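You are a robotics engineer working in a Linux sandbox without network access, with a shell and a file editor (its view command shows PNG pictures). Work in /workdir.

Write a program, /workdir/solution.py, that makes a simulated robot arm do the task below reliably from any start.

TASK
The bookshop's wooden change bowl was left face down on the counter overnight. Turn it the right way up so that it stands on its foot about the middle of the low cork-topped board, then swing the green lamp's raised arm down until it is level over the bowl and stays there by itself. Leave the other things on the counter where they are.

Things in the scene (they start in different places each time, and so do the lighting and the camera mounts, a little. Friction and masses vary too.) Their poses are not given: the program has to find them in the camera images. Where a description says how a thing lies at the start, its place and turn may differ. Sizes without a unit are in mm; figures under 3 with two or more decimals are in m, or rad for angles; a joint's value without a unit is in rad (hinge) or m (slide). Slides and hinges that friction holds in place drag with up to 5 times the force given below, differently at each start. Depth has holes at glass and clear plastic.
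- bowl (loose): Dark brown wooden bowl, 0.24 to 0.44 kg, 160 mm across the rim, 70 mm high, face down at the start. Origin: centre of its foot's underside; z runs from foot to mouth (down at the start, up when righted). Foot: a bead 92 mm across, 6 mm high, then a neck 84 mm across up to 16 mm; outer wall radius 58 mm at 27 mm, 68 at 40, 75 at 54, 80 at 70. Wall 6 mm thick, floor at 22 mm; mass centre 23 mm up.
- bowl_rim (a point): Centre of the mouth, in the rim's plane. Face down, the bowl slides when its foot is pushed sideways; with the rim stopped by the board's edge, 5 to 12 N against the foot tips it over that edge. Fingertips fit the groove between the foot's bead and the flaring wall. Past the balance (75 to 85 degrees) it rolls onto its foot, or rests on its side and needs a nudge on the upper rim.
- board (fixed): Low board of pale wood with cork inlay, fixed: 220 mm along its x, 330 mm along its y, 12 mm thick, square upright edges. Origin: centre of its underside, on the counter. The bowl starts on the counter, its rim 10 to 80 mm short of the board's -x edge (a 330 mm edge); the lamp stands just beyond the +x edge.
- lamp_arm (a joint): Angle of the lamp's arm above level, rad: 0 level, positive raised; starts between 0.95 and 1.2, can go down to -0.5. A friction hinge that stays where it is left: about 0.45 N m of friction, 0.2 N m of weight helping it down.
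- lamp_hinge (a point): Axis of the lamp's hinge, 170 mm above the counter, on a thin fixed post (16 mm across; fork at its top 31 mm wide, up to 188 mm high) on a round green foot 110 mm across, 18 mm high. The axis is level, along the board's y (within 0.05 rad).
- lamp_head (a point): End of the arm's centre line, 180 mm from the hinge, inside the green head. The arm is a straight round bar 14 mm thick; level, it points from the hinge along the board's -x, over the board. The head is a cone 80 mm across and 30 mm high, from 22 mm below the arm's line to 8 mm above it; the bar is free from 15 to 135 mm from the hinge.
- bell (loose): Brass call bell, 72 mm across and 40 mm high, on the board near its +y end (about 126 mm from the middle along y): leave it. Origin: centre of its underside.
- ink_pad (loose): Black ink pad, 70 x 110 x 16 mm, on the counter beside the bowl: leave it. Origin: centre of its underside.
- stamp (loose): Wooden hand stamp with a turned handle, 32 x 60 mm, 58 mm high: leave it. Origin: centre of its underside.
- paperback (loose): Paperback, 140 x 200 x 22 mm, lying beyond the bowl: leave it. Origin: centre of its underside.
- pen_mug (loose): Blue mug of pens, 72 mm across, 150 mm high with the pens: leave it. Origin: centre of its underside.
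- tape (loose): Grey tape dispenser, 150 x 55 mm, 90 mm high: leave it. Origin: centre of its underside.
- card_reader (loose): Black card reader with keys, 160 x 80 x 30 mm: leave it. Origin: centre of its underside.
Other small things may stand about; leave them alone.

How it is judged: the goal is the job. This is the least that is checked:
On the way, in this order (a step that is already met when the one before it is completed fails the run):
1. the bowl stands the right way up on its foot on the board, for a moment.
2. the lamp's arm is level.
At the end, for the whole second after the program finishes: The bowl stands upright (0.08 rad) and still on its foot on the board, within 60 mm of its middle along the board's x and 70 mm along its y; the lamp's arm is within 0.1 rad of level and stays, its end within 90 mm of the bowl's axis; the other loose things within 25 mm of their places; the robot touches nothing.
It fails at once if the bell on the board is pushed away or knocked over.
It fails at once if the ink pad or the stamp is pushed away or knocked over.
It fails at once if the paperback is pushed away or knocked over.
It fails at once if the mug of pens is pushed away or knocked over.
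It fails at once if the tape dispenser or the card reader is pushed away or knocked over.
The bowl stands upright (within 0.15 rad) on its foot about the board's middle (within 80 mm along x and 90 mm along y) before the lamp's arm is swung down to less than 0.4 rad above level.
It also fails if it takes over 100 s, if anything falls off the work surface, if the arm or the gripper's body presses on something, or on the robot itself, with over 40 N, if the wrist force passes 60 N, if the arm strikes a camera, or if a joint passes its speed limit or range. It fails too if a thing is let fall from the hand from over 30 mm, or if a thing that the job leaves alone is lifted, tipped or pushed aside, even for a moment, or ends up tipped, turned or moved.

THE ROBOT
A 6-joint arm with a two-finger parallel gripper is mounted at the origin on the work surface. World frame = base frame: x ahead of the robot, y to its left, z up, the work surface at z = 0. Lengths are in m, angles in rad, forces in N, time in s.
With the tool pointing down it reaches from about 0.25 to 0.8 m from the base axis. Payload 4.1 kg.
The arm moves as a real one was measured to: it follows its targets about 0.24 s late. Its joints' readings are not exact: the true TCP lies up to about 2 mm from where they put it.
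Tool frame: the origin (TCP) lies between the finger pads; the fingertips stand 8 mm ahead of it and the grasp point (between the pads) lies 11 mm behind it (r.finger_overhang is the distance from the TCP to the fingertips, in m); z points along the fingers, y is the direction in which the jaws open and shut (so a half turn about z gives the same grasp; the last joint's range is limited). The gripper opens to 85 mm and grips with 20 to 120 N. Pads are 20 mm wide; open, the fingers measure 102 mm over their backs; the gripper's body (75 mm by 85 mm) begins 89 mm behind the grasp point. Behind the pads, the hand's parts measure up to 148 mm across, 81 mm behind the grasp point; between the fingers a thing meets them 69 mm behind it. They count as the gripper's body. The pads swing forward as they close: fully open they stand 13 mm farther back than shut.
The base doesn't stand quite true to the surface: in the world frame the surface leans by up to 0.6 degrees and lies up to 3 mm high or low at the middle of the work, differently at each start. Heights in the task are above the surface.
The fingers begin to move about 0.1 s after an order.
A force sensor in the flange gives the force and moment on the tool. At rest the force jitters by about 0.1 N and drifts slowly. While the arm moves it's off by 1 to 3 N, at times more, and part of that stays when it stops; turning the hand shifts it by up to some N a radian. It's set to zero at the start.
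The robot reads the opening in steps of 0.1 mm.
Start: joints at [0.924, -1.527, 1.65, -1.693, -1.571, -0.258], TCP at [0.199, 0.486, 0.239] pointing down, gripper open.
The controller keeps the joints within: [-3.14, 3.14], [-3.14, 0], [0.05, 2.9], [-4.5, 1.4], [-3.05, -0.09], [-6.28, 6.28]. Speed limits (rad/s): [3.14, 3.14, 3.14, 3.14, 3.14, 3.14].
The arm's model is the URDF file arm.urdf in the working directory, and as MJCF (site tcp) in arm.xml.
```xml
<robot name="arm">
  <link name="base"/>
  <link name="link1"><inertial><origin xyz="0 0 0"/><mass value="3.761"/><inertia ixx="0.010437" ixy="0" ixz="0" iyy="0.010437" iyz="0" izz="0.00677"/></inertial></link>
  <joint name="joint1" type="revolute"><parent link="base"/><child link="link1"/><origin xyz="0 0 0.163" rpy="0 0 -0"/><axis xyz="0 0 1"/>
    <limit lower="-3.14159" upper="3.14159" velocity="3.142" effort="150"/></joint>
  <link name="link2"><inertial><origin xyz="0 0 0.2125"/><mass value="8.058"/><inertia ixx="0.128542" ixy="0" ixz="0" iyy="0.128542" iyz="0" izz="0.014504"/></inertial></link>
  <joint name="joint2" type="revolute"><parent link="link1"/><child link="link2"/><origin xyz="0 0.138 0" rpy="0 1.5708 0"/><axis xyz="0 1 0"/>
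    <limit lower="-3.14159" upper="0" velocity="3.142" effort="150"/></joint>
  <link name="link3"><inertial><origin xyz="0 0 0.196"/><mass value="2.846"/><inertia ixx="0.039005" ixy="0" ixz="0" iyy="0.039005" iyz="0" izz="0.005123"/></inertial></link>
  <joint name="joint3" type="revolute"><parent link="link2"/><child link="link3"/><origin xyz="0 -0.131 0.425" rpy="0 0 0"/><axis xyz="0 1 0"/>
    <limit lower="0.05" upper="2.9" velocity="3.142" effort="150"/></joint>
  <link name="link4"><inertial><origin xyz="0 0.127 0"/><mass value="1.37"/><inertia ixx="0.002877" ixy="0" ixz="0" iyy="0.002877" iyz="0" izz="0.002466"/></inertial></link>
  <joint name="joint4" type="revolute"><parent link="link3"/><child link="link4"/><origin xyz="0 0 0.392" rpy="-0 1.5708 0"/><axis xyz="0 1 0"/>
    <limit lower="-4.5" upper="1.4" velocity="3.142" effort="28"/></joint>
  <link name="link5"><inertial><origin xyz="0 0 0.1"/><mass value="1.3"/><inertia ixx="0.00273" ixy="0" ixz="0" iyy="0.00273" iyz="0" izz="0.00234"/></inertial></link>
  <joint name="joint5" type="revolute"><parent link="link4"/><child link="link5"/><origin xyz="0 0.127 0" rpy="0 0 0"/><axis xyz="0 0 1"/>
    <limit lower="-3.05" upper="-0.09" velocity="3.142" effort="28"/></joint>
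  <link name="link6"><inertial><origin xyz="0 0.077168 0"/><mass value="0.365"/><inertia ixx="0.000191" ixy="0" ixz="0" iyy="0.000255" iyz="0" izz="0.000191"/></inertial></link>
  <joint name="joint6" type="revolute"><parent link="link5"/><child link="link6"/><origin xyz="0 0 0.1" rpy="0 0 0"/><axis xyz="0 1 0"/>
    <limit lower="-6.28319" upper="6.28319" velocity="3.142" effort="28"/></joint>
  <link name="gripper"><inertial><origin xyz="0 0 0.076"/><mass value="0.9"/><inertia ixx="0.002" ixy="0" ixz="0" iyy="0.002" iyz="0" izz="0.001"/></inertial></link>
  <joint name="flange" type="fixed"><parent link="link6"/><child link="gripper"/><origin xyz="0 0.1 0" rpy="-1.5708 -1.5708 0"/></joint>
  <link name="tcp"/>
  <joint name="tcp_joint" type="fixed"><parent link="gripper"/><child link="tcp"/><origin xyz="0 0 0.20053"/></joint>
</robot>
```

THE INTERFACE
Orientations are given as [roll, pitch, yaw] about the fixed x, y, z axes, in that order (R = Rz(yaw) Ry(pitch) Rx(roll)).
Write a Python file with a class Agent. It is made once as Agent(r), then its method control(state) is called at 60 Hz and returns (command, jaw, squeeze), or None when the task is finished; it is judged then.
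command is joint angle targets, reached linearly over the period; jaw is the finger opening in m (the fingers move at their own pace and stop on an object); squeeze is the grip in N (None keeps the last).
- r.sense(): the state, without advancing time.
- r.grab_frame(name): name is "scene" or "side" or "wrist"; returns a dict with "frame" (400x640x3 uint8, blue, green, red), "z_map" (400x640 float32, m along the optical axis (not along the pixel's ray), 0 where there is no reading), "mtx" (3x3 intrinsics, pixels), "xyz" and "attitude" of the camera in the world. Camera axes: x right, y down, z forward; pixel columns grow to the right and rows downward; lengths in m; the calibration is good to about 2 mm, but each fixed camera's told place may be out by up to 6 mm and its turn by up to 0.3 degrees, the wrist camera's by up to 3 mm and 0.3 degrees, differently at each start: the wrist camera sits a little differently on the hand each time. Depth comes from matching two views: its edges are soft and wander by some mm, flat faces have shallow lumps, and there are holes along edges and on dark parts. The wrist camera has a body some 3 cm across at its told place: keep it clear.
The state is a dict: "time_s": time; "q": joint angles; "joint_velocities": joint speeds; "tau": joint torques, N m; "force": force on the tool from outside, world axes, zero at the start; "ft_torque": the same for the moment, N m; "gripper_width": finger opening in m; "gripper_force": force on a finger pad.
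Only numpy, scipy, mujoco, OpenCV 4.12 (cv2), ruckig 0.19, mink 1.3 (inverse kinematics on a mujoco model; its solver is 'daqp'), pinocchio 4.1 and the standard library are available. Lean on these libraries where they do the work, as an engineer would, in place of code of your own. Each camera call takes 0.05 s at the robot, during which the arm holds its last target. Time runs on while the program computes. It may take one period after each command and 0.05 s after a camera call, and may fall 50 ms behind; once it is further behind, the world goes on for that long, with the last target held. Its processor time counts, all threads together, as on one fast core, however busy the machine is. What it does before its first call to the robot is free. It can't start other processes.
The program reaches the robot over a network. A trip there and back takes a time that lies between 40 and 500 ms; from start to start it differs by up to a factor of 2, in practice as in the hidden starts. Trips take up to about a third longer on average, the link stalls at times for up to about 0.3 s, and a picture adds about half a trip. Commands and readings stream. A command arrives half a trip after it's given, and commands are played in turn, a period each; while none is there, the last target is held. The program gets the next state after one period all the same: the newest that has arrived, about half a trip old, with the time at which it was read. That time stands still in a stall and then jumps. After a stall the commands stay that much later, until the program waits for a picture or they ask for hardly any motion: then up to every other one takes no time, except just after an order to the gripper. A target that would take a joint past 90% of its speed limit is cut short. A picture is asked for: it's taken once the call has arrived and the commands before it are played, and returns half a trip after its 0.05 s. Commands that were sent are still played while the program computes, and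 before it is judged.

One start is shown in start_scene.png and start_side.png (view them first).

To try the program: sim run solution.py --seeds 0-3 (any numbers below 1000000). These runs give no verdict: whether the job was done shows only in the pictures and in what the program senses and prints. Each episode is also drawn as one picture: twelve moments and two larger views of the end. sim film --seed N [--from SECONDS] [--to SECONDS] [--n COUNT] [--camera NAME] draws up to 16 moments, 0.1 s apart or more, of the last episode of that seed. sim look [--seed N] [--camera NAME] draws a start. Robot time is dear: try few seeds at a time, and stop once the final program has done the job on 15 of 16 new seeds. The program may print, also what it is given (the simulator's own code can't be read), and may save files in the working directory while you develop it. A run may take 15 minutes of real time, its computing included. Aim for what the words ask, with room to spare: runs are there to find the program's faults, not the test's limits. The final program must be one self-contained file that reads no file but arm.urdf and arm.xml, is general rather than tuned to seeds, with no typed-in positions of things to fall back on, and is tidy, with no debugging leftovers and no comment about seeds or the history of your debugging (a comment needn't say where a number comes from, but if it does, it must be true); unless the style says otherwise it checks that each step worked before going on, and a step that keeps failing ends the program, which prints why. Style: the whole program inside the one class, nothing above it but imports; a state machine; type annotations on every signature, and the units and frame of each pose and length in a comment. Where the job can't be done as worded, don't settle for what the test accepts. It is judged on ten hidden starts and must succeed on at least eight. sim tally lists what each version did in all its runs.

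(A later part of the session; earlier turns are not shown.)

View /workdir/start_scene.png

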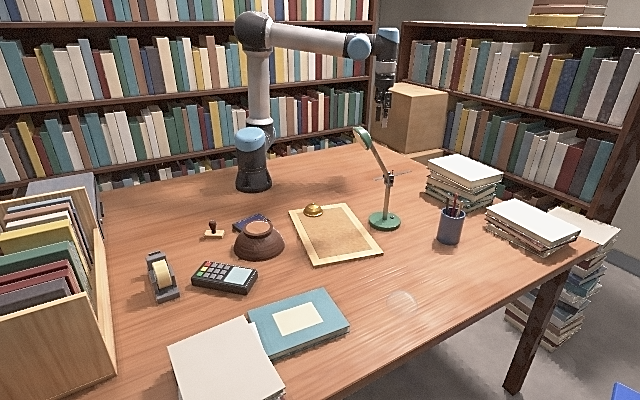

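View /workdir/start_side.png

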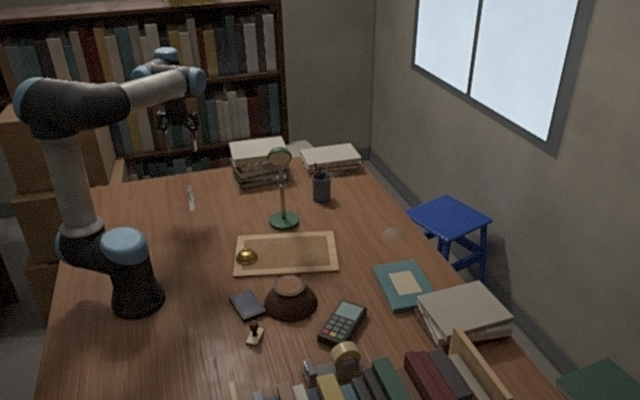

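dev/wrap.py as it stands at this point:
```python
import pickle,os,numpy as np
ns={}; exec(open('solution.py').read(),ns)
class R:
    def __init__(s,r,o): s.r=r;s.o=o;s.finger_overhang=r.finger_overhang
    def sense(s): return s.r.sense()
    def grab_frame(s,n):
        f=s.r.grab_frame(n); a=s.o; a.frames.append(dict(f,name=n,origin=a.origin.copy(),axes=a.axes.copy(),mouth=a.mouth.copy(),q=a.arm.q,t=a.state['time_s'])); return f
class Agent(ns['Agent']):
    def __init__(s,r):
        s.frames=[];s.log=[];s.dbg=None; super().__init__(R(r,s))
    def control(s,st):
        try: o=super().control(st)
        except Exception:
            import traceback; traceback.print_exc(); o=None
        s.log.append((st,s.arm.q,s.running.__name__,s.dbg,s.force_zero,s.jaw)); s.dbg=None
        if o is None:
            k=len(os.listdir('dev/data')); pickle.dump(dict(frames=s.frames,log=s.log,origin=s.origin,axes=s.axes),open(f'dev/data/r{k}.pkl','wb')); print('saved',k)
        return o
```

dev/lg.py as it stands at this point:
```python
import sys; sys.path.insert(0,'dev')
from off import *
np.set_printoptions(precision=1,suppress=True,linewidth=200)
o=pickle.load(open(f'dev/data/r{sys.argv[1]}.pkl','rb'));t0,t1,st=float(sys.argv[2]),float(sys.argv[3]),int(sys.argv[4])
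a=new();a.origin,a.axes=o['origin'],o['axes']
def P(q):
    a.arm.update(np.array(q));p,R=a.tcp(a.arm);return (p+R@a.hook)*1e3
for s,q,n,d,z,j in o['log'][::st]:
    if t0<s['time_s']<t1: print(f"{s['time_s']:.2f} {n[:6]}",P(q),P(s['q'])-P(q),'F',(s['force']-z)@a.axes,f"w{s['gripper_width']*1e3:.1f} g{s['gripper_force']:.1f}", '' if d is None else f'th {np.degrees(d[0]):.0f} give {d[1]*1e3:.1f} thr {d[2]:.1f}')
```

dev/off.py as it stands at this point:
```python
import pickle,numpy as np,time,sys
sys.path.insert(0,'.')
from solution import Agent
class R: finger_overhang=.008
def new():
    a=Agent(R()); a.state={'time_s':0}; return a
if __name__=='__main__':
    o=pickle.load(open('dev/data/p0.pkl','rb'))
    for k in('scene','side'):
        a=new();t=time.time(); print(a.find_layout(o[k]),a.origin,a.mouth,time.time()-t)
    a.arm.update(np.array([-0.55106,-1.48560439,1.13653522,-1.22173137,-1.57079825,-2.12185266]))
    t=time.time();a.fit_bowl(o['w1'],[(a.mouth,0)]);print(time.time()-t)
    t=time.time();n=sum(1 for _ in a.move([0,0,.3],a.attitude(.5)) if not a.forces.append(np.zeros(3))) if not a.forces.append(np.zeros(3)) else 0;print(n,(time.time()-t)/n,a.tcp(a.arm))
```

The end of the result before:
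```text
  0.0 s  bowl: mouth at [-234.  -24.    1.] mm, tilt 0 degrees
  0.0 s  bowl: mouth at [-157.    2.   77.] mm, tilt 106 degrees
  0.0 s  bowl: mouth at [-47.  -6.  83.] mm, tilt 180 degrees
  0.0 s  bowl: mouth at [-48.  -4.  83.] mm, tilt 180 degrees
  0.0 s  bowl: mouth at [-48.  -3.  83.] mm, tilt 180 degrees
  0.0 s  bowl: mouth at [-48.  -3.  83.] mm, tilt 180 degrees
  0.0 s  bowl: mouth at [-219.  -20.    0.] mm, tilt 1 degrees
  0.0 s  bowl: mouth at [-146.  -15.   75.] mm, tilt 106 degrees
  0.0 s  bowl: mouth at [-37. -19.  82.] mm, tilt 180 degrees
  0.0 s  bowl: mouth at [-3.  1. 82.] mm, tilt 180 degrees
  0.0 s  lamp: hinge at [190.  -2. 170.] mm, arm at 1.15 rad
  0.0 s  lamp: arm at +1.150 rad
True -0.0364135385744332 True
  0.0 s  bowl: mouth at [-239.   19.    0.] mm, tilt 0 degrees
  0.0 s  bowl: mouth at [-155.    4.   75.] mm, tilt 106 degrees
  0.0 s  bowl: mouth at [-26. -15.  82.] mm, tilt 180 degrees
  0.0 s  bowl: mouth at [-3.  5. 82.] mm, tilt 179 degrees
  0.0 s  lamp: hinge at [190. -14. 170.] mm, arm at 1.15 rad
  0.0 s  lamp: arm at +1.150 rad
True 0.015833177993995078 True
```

```bash
cd /workdir; sim run dev/wrap.py --seeds 4-6
```

```text
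seed 4: ran (49.56 s, 0.62 s of it while the program computed)
  peaks (forces smoothed over 0.04 s; joint_speed as a share of its limit): {'wrist_N': 9.6, 'joint_speed': 0.62}
  printed:
      1.5 s  measure
      3.8 s  bowl: mouth at [-210.    2.    1.] mm, tilt 0 degrees
      3.8 s  touch
      9.5 s  foot touched +3.3 mm from where it was seen
      9.5 s  slide
     18.0 s  edge touched +2.3 mm from where it was seen
     18.0 s  tip
     28.5 s  inspect
     29.7 s  bowl: mouth at [-158.   -2.   76.] mm, tilt 106 degrees
     29.7 s  nudge
     33.8 s  inspect
     36.3 s  bowl: mouth at [-47.  -2.  83.] mm, tilt 180 degrees
     36.3 s  centre
     43.4 s  inspect
     45.9 s  bowl: mouth at [-1. -1. 83.] mm, tilt 180 degrees
     45.9 s  find_lamp
     48.2 s  giving up: a pose is out of the arm's reach
    saved 4
seed 5: ran (52.65 s, 0.57 s of it while the program computed)
  peaks (forces smoothed over 0.04 s; joint_speed as a share of its limit): {'wrist_N': 10.3, 'joint_speed': 0.59}
  printed:
      1.5 s  measure
      3.8 s  bowl: mouth at [-268.   24.    0.] mm, tilt 1 degrees
      3.8 s  touch
     10.3 s  foot touched +0.5 mm from where it was seen
     10.3 s  slide
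     20.9 s  edge touched +4.2 mm from where it was seen
     20.9 s  tip
     31.4 s  inspect
     32.7 s  bowl: mouth at [-146.  -11.   75.] mm, tilt 106 degrees
     32.7 s  nudge
     36.8 s  inspect
     39.2 s  bowl: mouth at [-35. -11.  82.] mm, tilt 179 degrees
     39.2 s  centre
     46.1 s  inspect
     48.6 s  bowl: mouth at [-1.  1. 82.] mm, tilt 179 degrees
     48.6 s  find_lamp
     51.2 s  giving up: a pose is out of the arm's reach
    saved 5
seed 6: ran (50.4 s, 0.68 s of it while the program computed)
  peaks (forces smoothed over 0.04 s; joint_speed as a share of its limit): {'wrist_N': 15.31, 'joint_speed': 0.64}
  printed:
      1.4 s  measure
      3.9 s  bowl: mouth at [-222.  -19.   -0.] mm, tilt 0 degrees
      3.9 s  touch
     11.9 s  foot touched -5.8 mm from where it was seen
     11.9 s  slide
     18.7 s  edge touched +4.0 mm from where it was seen
     18.7 s  tip
     29.2 s  inspect
     30.5 s  bowl: mouth at [-149.  -17.   73.] mm, tilt 106 degrees
     30.5 s  nudge
     34.7 s  inspect
     37.1 s  bowl: mouth at [-20.  -6.  81.] mm, tilt 179 degrees
     37.1 s  centre
     43.6 s  inspect
     46.2 s  bowl: mouth at [-2. -5. 81.] mm, tilt 179 degrees
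     46.2 s  find_lamp
     48.8 s  giving up: a pose is out of the arm's reach
    saved 6
seed 4 drawn, picture: /workdir/pics/film_7_4.png
seed 5 drawn, picture: /workdir/pics/film_7_5.png
seed 6 drawn, picture: /workdir/pics/film_7_6.png
3 run
```

```bash
cd /workdir; python3 dev/lg.py 4 25.5 27.9 3; python3 dev/lg.py 6 26.5 28.4 5;  cat > dev/reach.py <<'E'
import sys; sys.path.insert(0,'dev')
from off import *
import itertools,glob
from scipy.spatial.transform import Rotation as Ro
for f in sorted(glob.glob('dev/data/r*.pkl')):
    o=pickle.load(open(f,'rb'));print(o['origin'].round(3),np.arctan2(o['axes'][1,0],o['axes'][0,0]).round(2))
res={}
for x,y,h in itertools.product((.40,.58),(.05,.25),(1.15,2.0)):
    a=new();a.forces.append(np.zeros(3));a.arm.update(np.array([0.924,-1.527,1.65,-1.693,-1.571,-0.258]));a.origin=np.array([x,y,0]);a.axes=Ro.from_euler('z',h).as_matrix();a.hinge=np.array([.19,0,.17])
    p,R=a.tcp(a.arm)
    seq=[('up',[*p[:2],.42],R),('over',[-.13,.01,.44],a.attitude(0)),('hookL',[-.33,.04,.08],a.attitude(.785,-.45)),('hookR',[-.33,-.04,.08],a.attitude(.785,.45)),('insp',[-.1,0,.25],a.attitude(.1)),
     ('rise',[-.1,0,.42],a.attitude(.1)),('top',[.19,.01,.42],a.attitude(0.0)),('view',[.22,.01,.345],a.attitude(-.2)),('press',*a.lamp_press(1.3,.03)),('level',*a.lamp_press(0))]
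    for n,p,R in seq:
        v=0;q=a.arm.q
        try:
            for _ in a.move(p,R,speed=.5 if n=='over' else .3): v=max(v,abs(a.arm.q-q).max()*60);q=a.arm.q
            res.setdefault(n,[]).append(f'{q[2]:.2f}/{q[4]:.1f}/{v:.1f}')
        except a.Fault: res.setdefault(n,[]).append('FAIL'); break
for k,v in res.items(): print(k,v)
E
python3 dev/reach.py
```

```text
25.55 tip_ov [-120.7   -3.2  139. ] [-7.1 -0.2 -0.1] F [ 0.8 -0.8  1.6] w40.0 g1.1 
25.59 tip_ov [-119.9   -3.2  139. ] [-7.2 -0.2 -0.1] F [ 1.5 -0.9  1.6] w40.0 g1.1 
25.64 tip_ov [-119.    -3.2  138.9] [-7.2 -0.2 -0. ] F [ 1.4 -0.9  1.4] w40.0 g1.1 
25.69 tip_ov [-118.2   -3.2  138.9] [-7.2 -0.2  0.1] F [ 1.3 -1.   1.7] w40.0 g1.1 
25.75 tip_ov [-117.3   -3.2  138.9] [-7.1 -0.2  0.1] F [ 1.2 -0.6  1.6] w40.0 g1.0 
25.79 tip_ov [-116.5   -3.2  138.9] [-7.2 -0.2  0.2] F [ 1.4 -0.8  1.6] w40.0 g1.0 
25.84 tip_ov [-115.6   -3.2  138.8] [-7.2 -0.2  0.3] F [ 1.1 -0.8  1.4] w40.0 g1.0 
25.89 tip_ov [-114.8   -3.2  138.8] [-7.2 -0.2  0.3] F [ 1.4 -1.1  2. ] w40.0 g1.0 
25.94 tip_ov [-113.9   -3.2  138.8] [-7.2 -0.2  0.4] F [ 1.6 -1.   1.8] w40.0 g1.0 
26.00 tip_ov [-113.1   -3.2  138.7] [-7.  -0.2  0.4] F [ 1.7 -0.3  1.9] w40.0 g0.9 
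26.05 tip_ov [-112.3   -3.2  138.6] [-7.  -0.2  0.5] F [ 1.8 -0.6  1.5] w40.0 g0.9 
26.09 tip_ov [-111.4   -3.2  138.5] [-7.1 -0.2  0.6] F [ 1.6 -0.9  1.5] w40.0 g0.9 
26.14 tip_ov [-110.6   -3.2  138.5] [-7.1 -0.2  0.6] F [ 2.2 -0.9  1.5] w40.0 g0.9 
26.20 tip_ov [-109.8   -3.2  138.4] [-6.9 -0.2  0.7] F [ 1.6 -0.8  1.2] w40.0 g0.9 
26.25 tip_ov [-108.9   -3.2  138.3] [-6.9 -0.2  0.7] F [ 1.9 -0.9  1.1] w40.0 g0.8 
26.29 tip_ov [-108.1   -3.2  138.2] [-7.  -0.2  0.8] F [ 1.8 -0.7  0.8] w40.0 g0.8 
26.34 tip_ov [-107.3   -3.2  138.1] [-6.9 -0.2  0.9] F [ 2.  -0.5  0.8] w40.0 g0.8 
26.39 tip_ov [-106.5   -3.2  137.9] [-6.9 -0.2  0.9] F [ 1.8 -0.3  0.7] w40.0 g0.8 
26.44 tip_ov [-105.7   -3.2  137.8] [-6.9 -0.2  1. ] F [ 1.7 -0.6  0.9] w40.0 g0.7 
26.50 tip_ov [-104.9   -3.2  137.7] [-6.7 -0.2  1. ] F [ 1.8 -0.1  0.9] w40.0 g0.7 
26.54 tip_ov [-104.1   -3.2  137.5] [-6.8 -0.1  1.1] F [ 1.7 -0.3  0.8] w40.0 g0.7 
26.60 tip_ov [-104.    -3.2  137.5] [-5.9 -0.1  1. ] F [ 2.  -0.6  0.9] w40.0 g0.6 
26.65 tip_ov [-103.6   -3.2  137.5] [-5.5 -0.1  0.9] F [ 1.9 -0.7  0.8] w40.0 g0.6 
26.69 tip_ov [-102.4   -3.2  137.5] [-6.  -0.1  0.8] F [ 2.  -0.6  0.7] w40.0 g0.4 
26.74 tip_ov [-100.4   -3.2  137.5] [-7.2 -0.1  0.6] F [ 1.7 -0.2 -0.7] w40.0 g0.0 
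26.79 tip_ov [-97.7  -3.2 137.5] [-9.  -0.1  0.5] F [ 1.9  0.4 -1. ] w40.0 g0.0 
26.84 tip_ov [-94.2  -3.2 137.5] [-11.8  -0.    0.3] F [ 1.9  0.  -1. ] w40.0 g0.2 
26.90 tip_ov [-90.3  -3.2 137.5] [-14.9  -0.    0.2] F [ 2.4 -0.2 -0.8] w40.0 g0.4 
26.95 tip_ov [-86.4  -3.2 137.5] [-18.   -0.    0.1] F [ 2.3 -0.3 -1. ] w40.0 g0.4 
26.99 tip_ov [-82.4  -3.2 137.5] [-21.1  -0.    0.1] F [ 1.9 -0.1 -0.5] w40.0 g0.2 
27.04 tip_ov [-78.4  -3.2 137.5] [-23.5  -0.    0.1] F [ 1.8  0.1 -0.6] w40.0 g0.2 
27.09 tip_ov [-74.5  -3.2 137.5] [-25.6  -0.    0.1] F [ 1.3 -0.2 -0.3] w40.0 g0.0 
27.14 tip_ov [-70.5  -3.2 137.5] [-27.2  -0.1   0.1] F [ 1.8  0.5 -0.7] w40.0 g0.0 
27.20 tip_ov [-66.5  -3.2 137.5] [-27.8  -0.1   0.1] F [ 1.8 -0.4 -0.6] w40.0 g0.0 
27.23 tip_ov [-62.7  -3.2 137.5] [-29.5  -0.1   0. ] F [ 1.6 -0.1 -0.3] w40.0 g0.0 
27.29 tip_ov [-59.5  -3.2 137.5] [-28.8  -0.1   0. ] F [ 1.8 -0.1 -0.5] w40.0 g0.0 
27.35 tip_ov [-57.   -3.2 137.5] [-27.1  -0.1   0. ] F [ 1.8 -0.8 -0.2] w40.0 g0.0 
27.39 tip_ov [-55.3  -3.2 137.5] [-25.7  -0.1   0. ] F [ 1.6 -0.3 -0.6] w40.0 g0.0 
27.44 tip_ov [-54.4  -3.2 137.5] [-22.8  -0.1   0. ] F [ 1.4  0.  -1.1] w40.0 g0.0 
27.50 tip_ov [-54.1  -3.2 137.5] [-18.6  -0.1   0. ] F [ 1.4 -0.6 -0.5] w40.0 g0.0 
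27.55 tip_ov [-54.1  -3.2 137.5] [-15.   -0.1   0. ] F [ 1.8 -0.2 -0.2] w40.0 g0.0 
27.60 tip_ov [-54.1  -3.2 137.7] [-11.6  -0.1  -0.2] F [ 1.6  0.2 -0.3] w40.0 g0.0 
27.64 tip_ov [-54.1  -3.2 138.5] [-9.1 -0.1 -1. ] F [ 1.3  0.2 -0.7] w40.0 g0.0 
27.69 tip_ov [-54.1  -3.2 140.3] [-6.6 -0.1 -2.7] F [ 1.4 -0.2 -0.4] w40.0 g0.0 
27.74 tip_ov [-54.1  -3.2 143. ] [-4.7 -0.  -5.5] F [ 1.6 -0.3 -0.6] w40.0 g0.0 
27.80 tip_ov [-54.1  -3.2 146.7] [-3.  -0.  -9.1] F [ 1.8  0.  -0.7] w40.0 g0.0 
27.85 tip_ov [-54.1  -3.2 151.2] [ -2.1   0.  -13.5] F [ 1.3 -0.5 -0.7] w40.0 g0.0 
26.58 tip_ov [-113.1  -19.   129.7] [-8.9 -0.   0.1] F [-0.2 -0.4 -0.9] w40.0 g0.0 
26.67 tip_ov [-111.7  -19.   129.6] [-8.9 -0.   0.2] F [-0.2  0.  -0.9] w40.0 g0.0 
26.75 tip_ov [-110.3  -19.   129.5] [-8.8 -0.   0.3] F [-0.1 -0.3 -0.7] w40.0 g0.0 
26.83 tip_ov [-108.9  -19.   129.4] [-8.8 -0.   0.5] F [-0.3  0.1 -0.7] w40.0 g0.0 
26.92 tip_ov [-107.5  -19.   129.2] [-8.7 -0.   0.6] F [-0.2 -0.1 -1. ] w40.0 g0.0 
27.00 tip_ov [-106.2  -19.   129.1] [-8.7 -0.   0.7] F [-0.3 -0.2 -1.3] w40.0 g0.0 
27.08 tip_ov [-104.8  -19.   128.9] [-8.6 -0.   0.9] F [ 1.9 -0.2 -0.6] w40.0 g0.9 
27.17 tip_ov [-103.5  -19.   128.6] [-8.5 -0.   1. ] F [ 0.2 -0.5 -0.4] w40.0 g0.2 
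27.25 tip_ov [-102.4  -19.   128.5] [-8.2 -0.   1.1] F [ 0.1 -0.  -0. ] w40.0 g0.2 
27.33 tip_ov [-101.9  -19.   128.5] [-7.3 -0.   1. ] F [-0.  -0.2  0.3] w40.0 g0.3 
27.42 tip_ov [-99.5 -19.  128.5] [-8.3 -0.   0.8] F [ 0.5 -0.1 -0.1] w40.0 g0.3 
27.50 tip_ov [-94.9 -19.  128.5] [-11.5  -0.    0.7] F [ 0.4 -0.3 -0.4] w40.0 g0.3 
27.58 tip_ov [-88.7 -19.  128.5] [-16.5  -0.    0.5] F [ 0.6 -0.3 -0.2] w40.0 g0.4 
27.67 tip_ov [-82.  -19.  128.5] [-21.8  -0.1   0.3] F [ 0.4 -0.4  0.1] w40.0 g0.4 
27.75 tip_ov [-75.4 -19.  128.5] [-27.1  -0.    0.2] F [ 0.2  0.3 -0.4] w40.0 g0.4 
27.83 tip_ov [-68.8 -19.  128.5] [-31.5   0.    0.1] F [ 0.1  0.4 -1.4] w40.0 g0.3 
27.92 tip_ov [-62.3 -19.  128.5] [-34.5   0.    0. ] F [-0.1 -0.2 -1.7] w40.0 g0.4 
28.00 tip_ov [-56.9 -19.  128.5] [-35.2  -0.    0. ] F [ 0.1 -0.5 -0.9] w40.0 g0.4 
28.09 tip_ov [-53.6 -19.  128.5] [-32.3  -0.1   0. ] F [ 0.   0.1 -0.5] w40.0 g0.0 
28.17 tip_ov [-52.5 -19.  128.5] [-28.   -0.1   0. ] F [-0.2 -0.3 -0.3] w40.0 g0.0 
28.25 tip_ov [-52.4 -19.  128.5] [-21.8  -0.1  -0. ] F [-0.2  0.1 -1.1] w40.0 g0.0 
28.33 tip_ov [-52.4 -19.  129.5] [-15.6  -0.1  -1. ] F [-0.1 -1.1 -0.8] w40.0 g0.0 
[ 0.454  0.211 -0.002] 1.8
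[ 0.518  0.139 -0.001] 1.62
[ 0.432  0.108 -0.001] 1.59
[ 0.532  0.214 -0.001] 1.37
[ 0.561  0.08  -0.001] 1.46
[0.48  0.173 0.009] 1.52
up ['1.13/-1.6/0.9', '1.13/-1.6/0.9', '1.13/-1.6/0.9', '1.13/-1.6/0.9', '1.13/-1.6/0.9', '1.13/-1.6/0.9', '1.13/-1.6/0.9', '1.13/-1.6/0.9']
over ['1.43/-1.6/1.2', '1.24/-1.6/1.4', '1.40/-1.6/0.7', '1.21/-1.6/1.2', '1.06/-1.6/1.0', '0.66/-1.6/1.2', '1.02/-1.6/0.6', '0.61/-1.6/1.2']
hookL ['2.30/-1.1/1.1', '1.38/-1.1/0.7', '2.64/-1.3/2.1', '1.81/-1.0/0.8', '2.20/-0.9/1.3', '0.76/-1.0/0.7', '2.59/-0.8/1.6', '1.28/-0.9/1.0']
hookR ['1.76/-1.4/0.6', '0.69/-1.5/0.8', '2.19/-1.2/1.5', '1.08/-1.4/0.8', '1.40/-1.2/0.9', 'FAIL', '1.82/-1.1/0.9', 'FAIL']
insp ['1.98/-1.5/1.6', '1.76/-1.5/1.7', '1.96/-1.5/2.0', '1.74/-1.5/1.2', '1.61/-1.5/1.3', '1.59/-1.5/1.5']
rise ['1.49/-1.5/0.9', '1.27/-1.5/0.9', '1.48/-1.5/0.9', '1.25/-1.5/0.9', '1.12/-1.5/0.9', '1.10/-1.5/0.9']
top ['1.14/-1.6/1.0', '1.44/-1.6/0.9', '0.74/-1.6/1.1', '1.14/-1.6/0.7', '0.41/-1.6/1.2', 'FAIL']
view ['1.16/-1.7/0.5', '1.65/-1.8/0.8', '0.59/-1.7/0.7', '1.24/-1.8/0.6', '0.33/-1.7/0.5']
press ['0.91/-2.0/0.7', '1.76/-2.3/0.9', 'FAIL', '1.16/-2.2/0.8', 'FAIL']
level ['1.96/-1.6/1.6', '2.09/-1.6/1.3', '1.87/-1.6/1.3']
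```

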